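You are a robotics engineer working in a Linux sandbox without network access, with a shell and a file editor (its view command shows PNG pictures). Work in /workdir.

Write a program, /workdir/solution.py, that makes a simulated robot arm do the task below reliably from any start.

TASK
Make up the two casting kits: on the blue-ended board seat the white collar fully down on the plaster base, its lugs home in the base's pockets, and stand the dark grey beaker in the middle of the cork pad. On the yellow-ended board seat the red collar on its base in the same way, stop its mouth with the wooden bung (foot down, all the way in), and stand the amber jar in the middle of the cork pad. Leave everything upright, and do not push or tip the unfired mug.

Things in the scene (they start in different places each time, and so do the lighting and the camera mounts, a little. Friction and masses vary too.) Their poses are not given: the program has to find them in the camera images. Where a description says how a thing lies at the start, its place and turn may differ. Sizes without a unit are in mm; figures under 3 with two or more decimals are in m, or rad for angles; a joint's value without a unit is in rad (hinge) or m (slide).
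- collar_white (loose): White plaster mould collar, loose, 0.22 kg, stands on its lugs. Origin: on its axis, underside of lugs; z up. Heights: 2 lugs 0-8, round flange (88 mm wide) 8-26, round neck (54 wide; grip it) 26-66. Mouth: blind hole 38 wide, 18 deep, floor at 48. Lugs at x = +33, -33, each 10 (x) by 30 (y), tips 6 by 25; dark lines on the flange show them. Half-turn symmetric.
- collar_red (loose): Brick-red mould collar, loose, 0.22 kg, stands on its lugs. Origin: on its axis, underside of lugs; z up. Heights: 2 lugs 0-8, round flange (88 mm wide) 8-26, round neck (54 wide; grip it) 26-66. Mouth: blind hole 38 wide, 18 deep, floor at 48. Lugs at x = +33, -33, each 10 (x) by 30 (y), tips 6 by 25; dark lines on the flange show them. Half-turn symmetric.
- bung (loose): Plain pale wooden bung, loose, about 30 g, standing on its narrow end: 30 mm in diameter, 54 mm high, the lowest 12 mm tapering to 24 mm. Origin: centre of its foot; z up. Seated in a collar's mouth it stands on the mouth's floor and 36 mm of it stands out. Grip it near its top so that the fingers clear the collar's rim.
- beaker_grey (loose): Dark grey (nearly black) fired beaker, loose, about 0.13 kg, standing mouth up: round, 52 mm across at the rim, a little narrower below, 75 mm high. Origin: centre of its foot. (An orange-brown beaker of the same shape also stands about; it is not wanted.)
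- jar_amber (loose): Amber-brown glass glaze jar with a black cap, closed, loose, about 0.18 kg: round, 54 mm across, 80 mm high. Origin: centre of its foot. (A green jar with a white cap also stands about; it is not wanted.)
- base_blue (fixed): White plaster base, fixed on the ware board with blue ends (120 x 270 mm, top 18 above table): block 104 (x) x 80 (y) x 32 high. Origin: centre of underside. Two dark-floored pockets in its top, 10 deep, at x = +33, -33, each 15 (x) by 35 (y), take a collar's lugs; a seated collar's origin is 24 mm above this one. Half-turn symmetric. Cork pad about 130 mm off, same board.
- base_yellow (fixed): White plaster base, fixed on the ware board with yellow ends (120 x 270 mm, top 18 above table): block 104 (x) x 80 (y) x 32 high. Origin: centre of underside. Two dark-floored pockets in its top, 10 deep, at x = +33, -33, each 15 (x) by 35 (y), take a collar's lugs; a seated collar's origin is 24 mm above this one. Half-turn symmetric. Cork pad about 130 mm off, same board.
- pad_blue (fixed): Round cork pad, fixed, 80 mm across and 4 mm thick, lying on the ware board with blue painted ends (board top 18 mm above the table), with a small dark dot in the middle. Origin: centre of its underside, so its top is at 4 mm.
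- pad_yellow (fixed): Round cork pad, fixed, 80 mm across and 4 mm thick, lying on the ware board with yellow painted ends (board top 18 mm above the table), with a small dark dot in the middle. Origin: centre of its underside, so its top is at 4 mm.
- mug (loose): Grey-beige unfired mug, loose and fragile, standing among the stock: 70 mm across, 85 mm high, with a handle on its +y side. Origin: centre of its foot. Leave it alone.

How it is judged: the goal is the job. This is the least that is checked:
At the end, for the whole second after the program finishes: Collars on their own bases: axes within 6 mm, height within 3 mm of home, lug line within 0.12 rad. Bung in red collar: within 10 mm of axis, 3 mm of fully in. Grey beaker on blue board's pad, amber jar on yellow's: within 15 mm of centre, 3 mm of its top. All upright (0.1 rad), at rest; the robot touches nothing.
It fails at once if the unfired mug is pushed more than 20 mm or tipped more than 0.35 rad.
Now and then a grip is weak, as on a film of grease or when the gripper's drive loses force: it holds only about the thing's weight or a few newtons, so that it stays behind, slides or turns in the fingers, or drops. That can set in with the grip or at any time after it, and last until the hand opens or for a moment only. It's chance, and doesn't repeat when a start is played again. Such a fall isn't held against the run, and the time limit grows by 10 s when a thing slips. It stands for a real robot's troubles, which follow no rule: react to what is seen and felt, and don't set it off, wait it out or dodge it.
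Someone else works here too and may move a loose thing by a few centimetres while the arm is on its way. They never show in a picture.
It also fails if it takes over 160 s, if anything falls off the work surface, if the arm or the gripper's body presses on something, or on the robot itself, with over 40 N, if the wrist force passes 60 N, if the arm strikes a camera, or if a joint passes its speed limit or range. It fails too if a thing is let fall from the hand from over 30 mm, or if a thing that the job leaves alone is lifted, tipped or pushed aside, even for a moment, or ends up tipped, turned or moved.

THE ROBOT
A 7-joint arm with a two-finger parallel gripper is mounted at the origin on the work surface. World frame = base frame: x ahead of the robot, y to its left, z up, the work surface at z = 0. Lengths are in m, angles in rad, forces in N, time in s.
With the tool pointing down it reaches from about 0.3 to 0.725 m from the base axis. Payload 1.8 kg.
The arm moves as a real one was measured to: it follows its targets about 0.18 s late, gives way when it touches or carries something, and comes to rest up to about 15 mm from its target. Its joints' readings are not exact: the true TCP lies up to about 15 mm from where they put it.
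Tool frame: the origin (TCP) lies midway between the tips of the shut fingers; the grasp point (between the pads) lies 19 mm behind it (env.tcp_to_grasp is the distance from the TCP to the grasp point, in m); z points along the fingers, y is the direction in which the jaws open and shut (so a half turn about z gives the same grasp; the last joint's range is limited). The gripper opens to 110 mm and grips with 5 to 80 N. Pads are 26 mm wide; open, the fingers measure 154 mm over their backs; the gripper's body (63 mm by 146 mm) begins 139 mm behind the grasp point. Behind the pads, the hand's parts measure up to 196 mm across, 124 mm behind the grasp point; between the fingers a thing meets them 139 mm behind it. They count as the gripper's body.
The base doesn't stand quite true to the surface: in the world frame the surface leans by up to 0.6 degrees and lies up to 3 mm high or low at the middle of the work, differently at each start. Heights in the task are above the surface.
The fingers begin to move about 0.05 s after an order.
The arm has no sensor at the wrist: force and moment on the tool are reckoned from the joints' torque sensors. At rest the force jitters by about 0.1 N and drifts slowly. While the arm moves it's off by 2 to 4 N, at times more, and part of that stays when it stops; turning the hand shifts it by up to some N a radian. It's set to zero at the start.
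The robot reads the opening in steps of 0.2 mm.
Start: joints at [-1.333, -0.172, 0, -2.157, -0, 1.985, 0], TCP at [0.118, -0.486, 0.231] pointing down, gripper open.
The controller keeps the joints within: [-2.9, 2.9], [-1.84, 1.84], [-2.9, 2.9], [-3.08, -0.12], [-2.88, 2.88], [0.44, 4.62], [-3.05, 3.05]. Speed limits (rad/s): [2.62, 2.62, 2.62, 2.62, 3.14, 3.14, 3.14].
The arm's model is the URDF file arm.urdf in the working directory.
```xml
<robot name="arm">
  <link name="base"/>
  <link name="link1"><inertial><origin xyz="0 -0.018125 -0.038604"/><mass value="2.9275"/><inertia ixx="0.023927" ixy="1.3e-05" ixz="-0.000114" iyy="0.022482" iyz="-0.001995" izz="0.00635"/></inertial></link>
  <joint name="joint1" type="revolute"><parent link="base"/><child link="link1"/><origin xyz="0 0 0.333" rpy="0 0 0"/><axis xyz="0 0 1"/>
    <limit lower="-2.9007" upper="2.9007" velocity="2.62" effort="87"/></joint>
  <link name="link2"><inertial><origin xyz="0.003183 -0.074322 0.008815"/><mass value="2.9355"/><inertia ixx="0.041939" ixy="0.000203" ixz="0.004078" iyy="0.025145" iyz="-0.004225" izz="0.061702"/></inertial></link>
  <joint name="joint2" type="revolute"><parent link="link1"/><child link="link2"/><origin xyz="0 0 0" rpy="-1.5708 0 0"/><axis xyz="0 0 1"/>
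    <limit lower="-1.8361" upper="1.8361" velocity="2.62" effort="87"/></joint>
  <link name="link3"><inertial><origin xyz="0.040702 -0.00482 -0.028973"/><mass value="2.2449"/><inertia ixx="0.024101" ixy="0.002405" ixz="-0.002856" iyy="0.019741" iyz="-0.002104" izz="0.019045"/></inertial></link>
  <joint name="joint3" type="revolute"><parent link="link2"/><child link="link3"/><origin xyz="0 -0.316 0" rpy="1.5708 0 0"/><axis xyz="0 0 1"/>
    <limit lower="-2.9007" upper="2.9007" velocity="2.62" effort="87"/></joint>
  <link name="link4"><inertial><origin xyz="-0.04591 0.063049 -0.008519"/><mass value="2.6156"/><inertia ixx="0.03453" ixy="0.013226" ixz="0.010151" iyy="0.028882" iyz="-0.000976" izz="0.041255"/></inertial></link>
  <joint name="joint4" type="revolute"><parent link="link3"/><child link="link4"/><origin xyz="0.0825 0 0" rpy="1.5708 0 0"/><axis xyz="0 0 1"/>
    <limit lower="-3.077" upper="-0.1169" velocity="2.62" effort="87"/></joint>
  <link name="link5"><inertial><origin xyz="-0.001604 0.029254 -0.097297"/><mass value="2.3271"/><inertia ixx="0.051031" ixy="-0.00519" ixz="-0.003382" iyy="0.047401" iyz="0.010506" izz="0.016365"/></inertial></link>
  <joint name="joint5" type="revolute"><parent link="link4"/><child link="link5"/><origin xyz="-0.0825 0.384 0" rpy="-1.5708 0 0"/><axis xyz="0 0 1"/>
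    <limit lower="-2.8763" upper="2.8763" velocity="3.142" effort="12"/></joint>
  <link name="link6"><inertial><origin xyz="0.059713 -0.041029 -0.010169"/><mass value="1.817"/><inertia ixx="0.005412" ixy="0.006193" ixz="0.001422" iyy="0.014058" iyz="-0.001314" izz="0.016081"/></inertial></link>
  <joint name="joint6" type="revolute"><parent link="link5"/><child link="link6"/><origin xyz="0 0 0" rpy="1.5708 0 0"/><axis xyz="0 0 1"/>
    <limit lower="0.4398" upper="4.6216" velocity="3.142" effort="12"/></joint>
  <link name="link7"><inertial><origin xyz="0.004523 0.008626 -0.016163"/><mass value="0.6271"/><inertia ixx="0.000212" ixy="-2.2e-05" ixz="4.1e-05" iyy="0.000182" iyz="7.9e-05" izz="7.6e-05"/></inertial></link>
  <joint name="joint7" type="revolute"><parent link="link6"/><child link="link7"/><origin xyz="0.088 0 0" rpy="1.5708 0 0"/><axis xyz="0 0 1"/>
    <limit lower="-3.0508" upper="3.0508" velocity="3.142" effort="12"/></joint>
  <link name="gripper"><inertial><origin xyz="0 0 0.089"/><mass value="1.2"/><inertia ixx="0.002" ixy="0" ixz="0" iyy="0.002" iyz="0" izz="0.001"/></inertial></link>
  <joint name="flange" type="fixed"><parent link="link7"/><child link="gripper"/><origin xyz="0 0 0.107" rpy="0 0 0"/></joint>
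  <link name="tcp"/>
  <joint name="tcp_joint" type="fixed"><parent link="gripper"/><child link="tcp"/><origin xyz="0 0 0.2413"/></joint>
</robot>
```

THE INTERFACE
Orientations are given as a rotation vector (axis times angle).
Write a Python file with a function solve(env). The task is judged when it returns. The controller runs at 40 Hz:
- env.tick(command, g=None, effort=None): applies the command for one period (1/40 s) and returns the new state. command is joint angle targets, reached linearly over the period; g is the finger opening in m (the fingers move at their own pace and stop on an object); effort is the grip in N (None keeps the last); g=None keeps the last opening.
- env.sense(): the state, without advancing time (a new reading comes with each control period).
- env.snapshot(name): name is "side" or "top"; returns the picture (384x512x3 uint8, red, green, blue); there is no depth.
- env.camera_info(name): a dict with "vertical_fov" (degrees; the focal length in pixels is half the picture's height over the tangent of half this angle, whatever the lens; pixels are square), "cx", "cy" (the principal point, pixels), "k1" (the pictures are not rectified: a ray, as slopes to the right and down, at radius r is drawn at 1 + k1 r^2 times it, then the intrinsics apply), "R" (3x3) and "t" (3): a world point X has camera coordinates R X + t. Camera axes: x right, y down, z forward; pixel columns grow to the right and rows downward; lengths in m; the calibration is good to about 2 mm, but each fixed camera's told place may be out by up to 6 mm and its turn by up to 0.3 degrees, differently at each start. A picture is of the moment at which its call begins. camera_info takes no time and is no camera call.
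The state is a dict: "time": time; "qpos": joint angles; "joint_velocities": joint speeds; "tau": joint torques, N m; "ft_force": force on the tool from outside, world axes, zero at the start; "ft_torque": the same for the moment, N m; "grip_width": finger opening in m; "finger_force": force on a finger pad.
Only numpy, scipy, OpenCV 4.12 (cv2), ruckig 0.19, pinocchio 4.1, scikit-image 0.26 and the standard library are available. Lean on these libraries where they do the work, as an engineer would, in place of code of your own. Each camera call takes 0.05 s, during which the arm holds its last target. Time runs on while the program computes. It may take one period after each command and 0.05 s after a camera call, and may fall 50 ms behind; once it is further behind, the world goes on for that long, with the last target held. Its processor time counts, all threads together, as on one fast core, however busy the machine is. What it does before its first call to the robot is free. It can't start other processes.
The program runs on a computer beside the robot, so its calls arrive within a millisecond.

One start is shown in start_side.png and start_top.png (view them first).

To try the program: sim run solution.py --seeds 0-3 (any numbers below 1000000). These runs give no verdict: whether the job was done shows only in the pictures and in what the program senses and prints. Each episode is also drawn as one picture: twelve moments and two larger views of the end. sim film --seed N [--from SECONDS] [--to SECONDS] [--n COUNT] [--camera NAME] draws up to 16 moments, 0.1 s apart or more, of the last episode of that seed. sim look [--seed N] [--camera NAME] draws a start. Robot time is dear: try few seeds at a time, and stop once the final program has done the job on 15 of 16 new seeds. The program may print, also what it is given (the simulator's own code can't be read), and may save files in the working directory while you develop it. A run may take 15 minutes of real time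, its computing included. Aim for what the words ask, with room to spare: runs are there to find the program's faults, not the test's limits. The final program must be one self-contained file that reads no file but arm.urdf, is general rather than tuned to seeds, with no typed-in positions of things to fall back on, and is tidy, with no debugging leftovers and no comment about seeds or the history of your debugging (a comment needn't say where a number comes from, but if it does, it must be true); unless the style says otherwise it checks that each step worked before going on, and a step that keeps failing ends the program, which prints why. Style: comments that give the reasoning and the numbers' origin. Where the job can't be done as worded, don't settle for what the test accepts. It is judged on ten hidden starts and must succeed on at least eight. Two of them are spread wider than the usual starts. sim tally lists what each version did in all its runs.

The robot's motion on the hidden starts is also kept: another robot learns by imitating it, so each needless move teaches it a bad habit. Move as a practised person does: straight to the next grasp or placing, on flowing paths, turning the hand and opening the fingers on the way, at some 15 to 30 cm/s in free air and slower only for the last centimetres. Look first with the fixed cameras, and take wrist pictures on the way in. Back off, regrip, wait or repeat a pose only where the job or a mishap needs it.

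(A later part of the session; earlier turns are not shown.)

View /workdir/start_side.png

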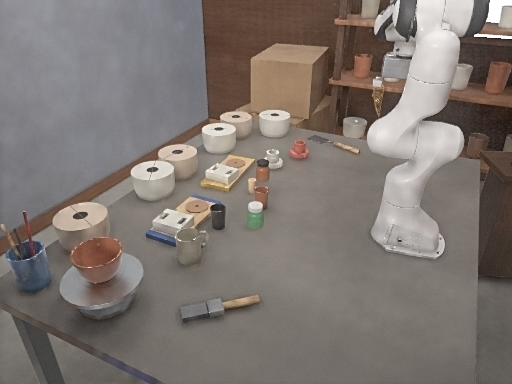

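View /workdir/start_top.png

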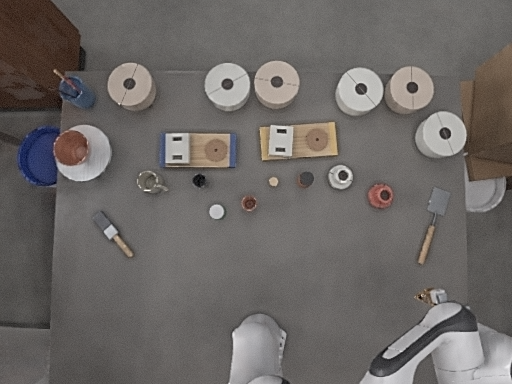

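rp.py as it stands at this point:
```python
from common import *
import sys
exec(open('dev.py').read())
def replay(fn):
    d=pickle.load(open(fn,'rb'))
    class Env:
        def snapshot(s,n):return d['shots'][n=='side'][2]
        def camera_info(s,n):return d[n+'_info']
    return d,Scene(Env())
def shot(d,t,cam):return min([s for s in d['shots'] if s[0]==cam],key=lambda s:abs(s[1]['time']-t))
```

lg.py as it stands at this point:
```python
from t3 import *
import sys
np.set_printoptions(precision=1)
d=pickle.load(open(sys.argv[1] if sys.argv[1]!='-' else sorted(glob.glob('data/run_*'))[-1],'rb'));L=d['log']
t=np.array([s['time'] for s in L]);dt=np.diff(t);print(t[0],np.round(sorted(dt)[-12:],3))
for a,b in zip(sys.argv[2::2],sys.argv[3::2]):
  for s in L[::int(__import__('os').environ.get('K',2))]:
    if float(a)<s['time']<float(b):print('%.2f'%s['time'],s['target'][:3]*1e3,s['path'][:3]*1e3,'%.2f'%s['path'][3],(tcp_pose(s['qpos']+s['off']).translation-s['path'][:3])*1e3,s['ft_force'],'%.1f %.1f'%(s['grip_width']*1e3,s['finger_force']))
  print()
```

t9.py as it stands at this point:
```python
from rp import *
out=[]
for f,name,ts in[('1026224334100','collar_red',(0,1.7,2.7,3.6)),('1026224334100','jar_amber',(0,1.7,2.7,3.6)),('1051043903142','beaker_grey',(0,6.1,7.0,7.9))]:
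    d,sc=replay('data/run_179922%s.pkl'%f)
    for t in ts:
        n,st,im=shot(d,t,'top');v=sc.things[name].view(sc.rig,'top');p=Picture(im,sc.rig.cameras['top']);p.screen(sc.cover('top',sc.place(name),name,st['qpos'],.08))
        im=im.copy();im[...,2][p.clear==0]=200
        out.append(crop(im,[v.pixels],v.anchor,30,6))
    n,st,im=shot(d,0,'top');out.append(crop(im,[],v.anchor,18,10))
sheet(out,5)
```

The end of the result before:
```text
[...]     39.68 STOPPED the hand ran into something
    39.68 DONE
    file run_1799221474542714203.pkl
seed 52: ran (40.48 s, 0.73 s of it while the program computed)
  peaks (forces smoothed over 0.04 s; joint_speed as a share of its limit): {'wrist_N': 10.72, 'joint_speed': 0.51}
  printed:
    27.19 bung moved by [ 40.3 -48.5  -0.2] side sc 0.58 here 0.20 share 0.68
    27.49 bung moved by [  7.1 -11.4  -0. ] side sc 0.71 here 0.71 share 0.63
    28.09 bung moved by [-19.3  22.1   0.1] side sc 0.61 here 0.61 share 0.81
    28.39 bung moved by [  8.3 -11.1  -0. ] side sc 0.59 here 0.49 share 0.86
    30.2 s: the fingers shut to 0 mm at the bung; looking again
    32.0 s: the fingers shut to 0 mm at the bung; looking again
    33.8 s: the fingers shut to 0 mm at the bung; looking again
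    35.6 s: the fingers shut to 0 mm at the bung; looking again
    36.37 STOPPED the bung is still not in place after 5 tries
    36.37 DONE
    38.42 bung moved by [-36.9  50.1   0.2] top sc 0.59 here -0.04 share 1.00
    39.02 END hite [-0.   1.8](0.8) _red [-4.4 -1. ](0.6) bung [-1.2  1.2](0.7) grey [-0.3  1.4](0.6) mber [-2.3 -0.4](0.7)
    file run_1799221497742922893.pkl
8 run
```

```bash
cd /workdir; rm -f $(python3 - <<'E'
import glob,pickle
for f in glob.glob('data/run_*'):
    try:pickle.load(open(f,'rb'))
    except Exception:print(f)
E
); cat > t9.py <<'E'
from rp import *
out=[]
for f,ts,top in[('1352371467018',(25.2,25.8,26.1),1),('1319977280951',(23.2,23.5,23.8),0),('1497742922893',(26.8,27.1,28.0),1),('1474542714203',(25.5,26.2,27.2),1)]:
    d,sc=replay('data/run_179922%s.pkl'%f);print([m for m in d['msgs'] if 'held' not in m and ts[0]-3<float(m.split()[0])<ts[0]+1.5])
    for c,t in [('side',t) for t in ts]+[('top',ts[-1]+1.5)]:
        n,st,im=shot(d,t,c);p=sc.place('base_yellow')+[0,0,.1] if top else sc.place('bung')
        out.append(crop(im,[],sc.rig.cameras[c].project(p),35,6))
sheet(out,4)
E
python3 t9.py
```

View /workdir/a.png

```text
['22.26 close bung err [0.4 1.  1.4] seen 22.11 f 1.9', '22.51 shut w 25.7 ff 40.0 err [ 2.3 -0.3  1.3]', '23.93 hover err [ 0.3  1.2 27.8] f [-0.8  1.1  1.2]', '24.76 touch gap -0.8 err [-0.3  1.2 -0.8] f [-1.6  1.6  6.4] free 0.5 slide [ 0.7 -0.  -0.4] off [ 3.2  4.1  5.7 -7.7  7.  -5.8 -0. ]', '25.86 bung moved by [ 10.6 -24.4   0. ] side sc 0.66 here 0.46 share 0.95', '25.86 plan bung [ 648.3 -312.7   90.9] yaw -0.45 open 0.070']
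['21.32 hover err [-0.7  1.5 27.4] f [ 0.7 -0.6  1.1]', '22.12 touch gap 0.7 err [-0.5  1.3  0.7] f [-1.   0.4  7.5] free -0.3 slide [ 0.1  0.1 -0.4] off [ 1.9  4.8  3.4 -8.2  4.4 -2.3 -0.1]', '22.27 plan jar_amber [ 461.  -327.6   -1.4] yaw -0.47 open 0.094', '23.57 bung moved by [ 14.7 -25.4   0.1] side sc 0.58 here 0.44 share 1.00', '24.07 close jar_amber err [0.2 1.  2.3] seen 23.88 f 2.3', '24.35 shut w 50.6 ff 40.0 err [1.3 0.2 0.4]', '24.55 bung moved by [-12.3  24.   -0.1] top sc 0.72 here 0.13 share 1.00']
['26.19 hover err [-1.  -0.6 27.5] f [ 1.3  0.1 -0.5]', '27.02 touch gap 0.1 err [-0.7 -0.1  0.1] f [-0.4 -1.5  6.1] free -2.5 slide [ 0.1 -0.1 -0.5] off [-2.4  5.5  7.9 -7.   7.4 -4.7  0. ]', '27.19 bung moved by [ 40.3 -48.5  -0.2] side sc 0.58 here 0.20 share 0.68', '27.49 bung moved by [  7.1 -11.4  -0. ] side sc 0.71 here 0.71 share 0.63', '27.74 plan bung [716.8 139.   87.5] yaw -1.06 open 0.070', '28.09 bung moved by [-19.3  22.1   0.1] side sc 0.61 here 0.61 share 0.81', '28.09 plan bung [697.5 161.1  87.5] yaw -1.07 open 0.070']
['23.90 hover err [-1.   1.3 28. ] f [-0.4  1.8  1.6]', '24.70 touch gap 1.0 err [-1.6  1.   1. ] f [-0.8  0.1  7.4] free 1.0 slide [ 1.5 -0.  -0.5] off [ -2.2   3.3   9.  -10.1   6.2  -4.9   0.1]']
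```

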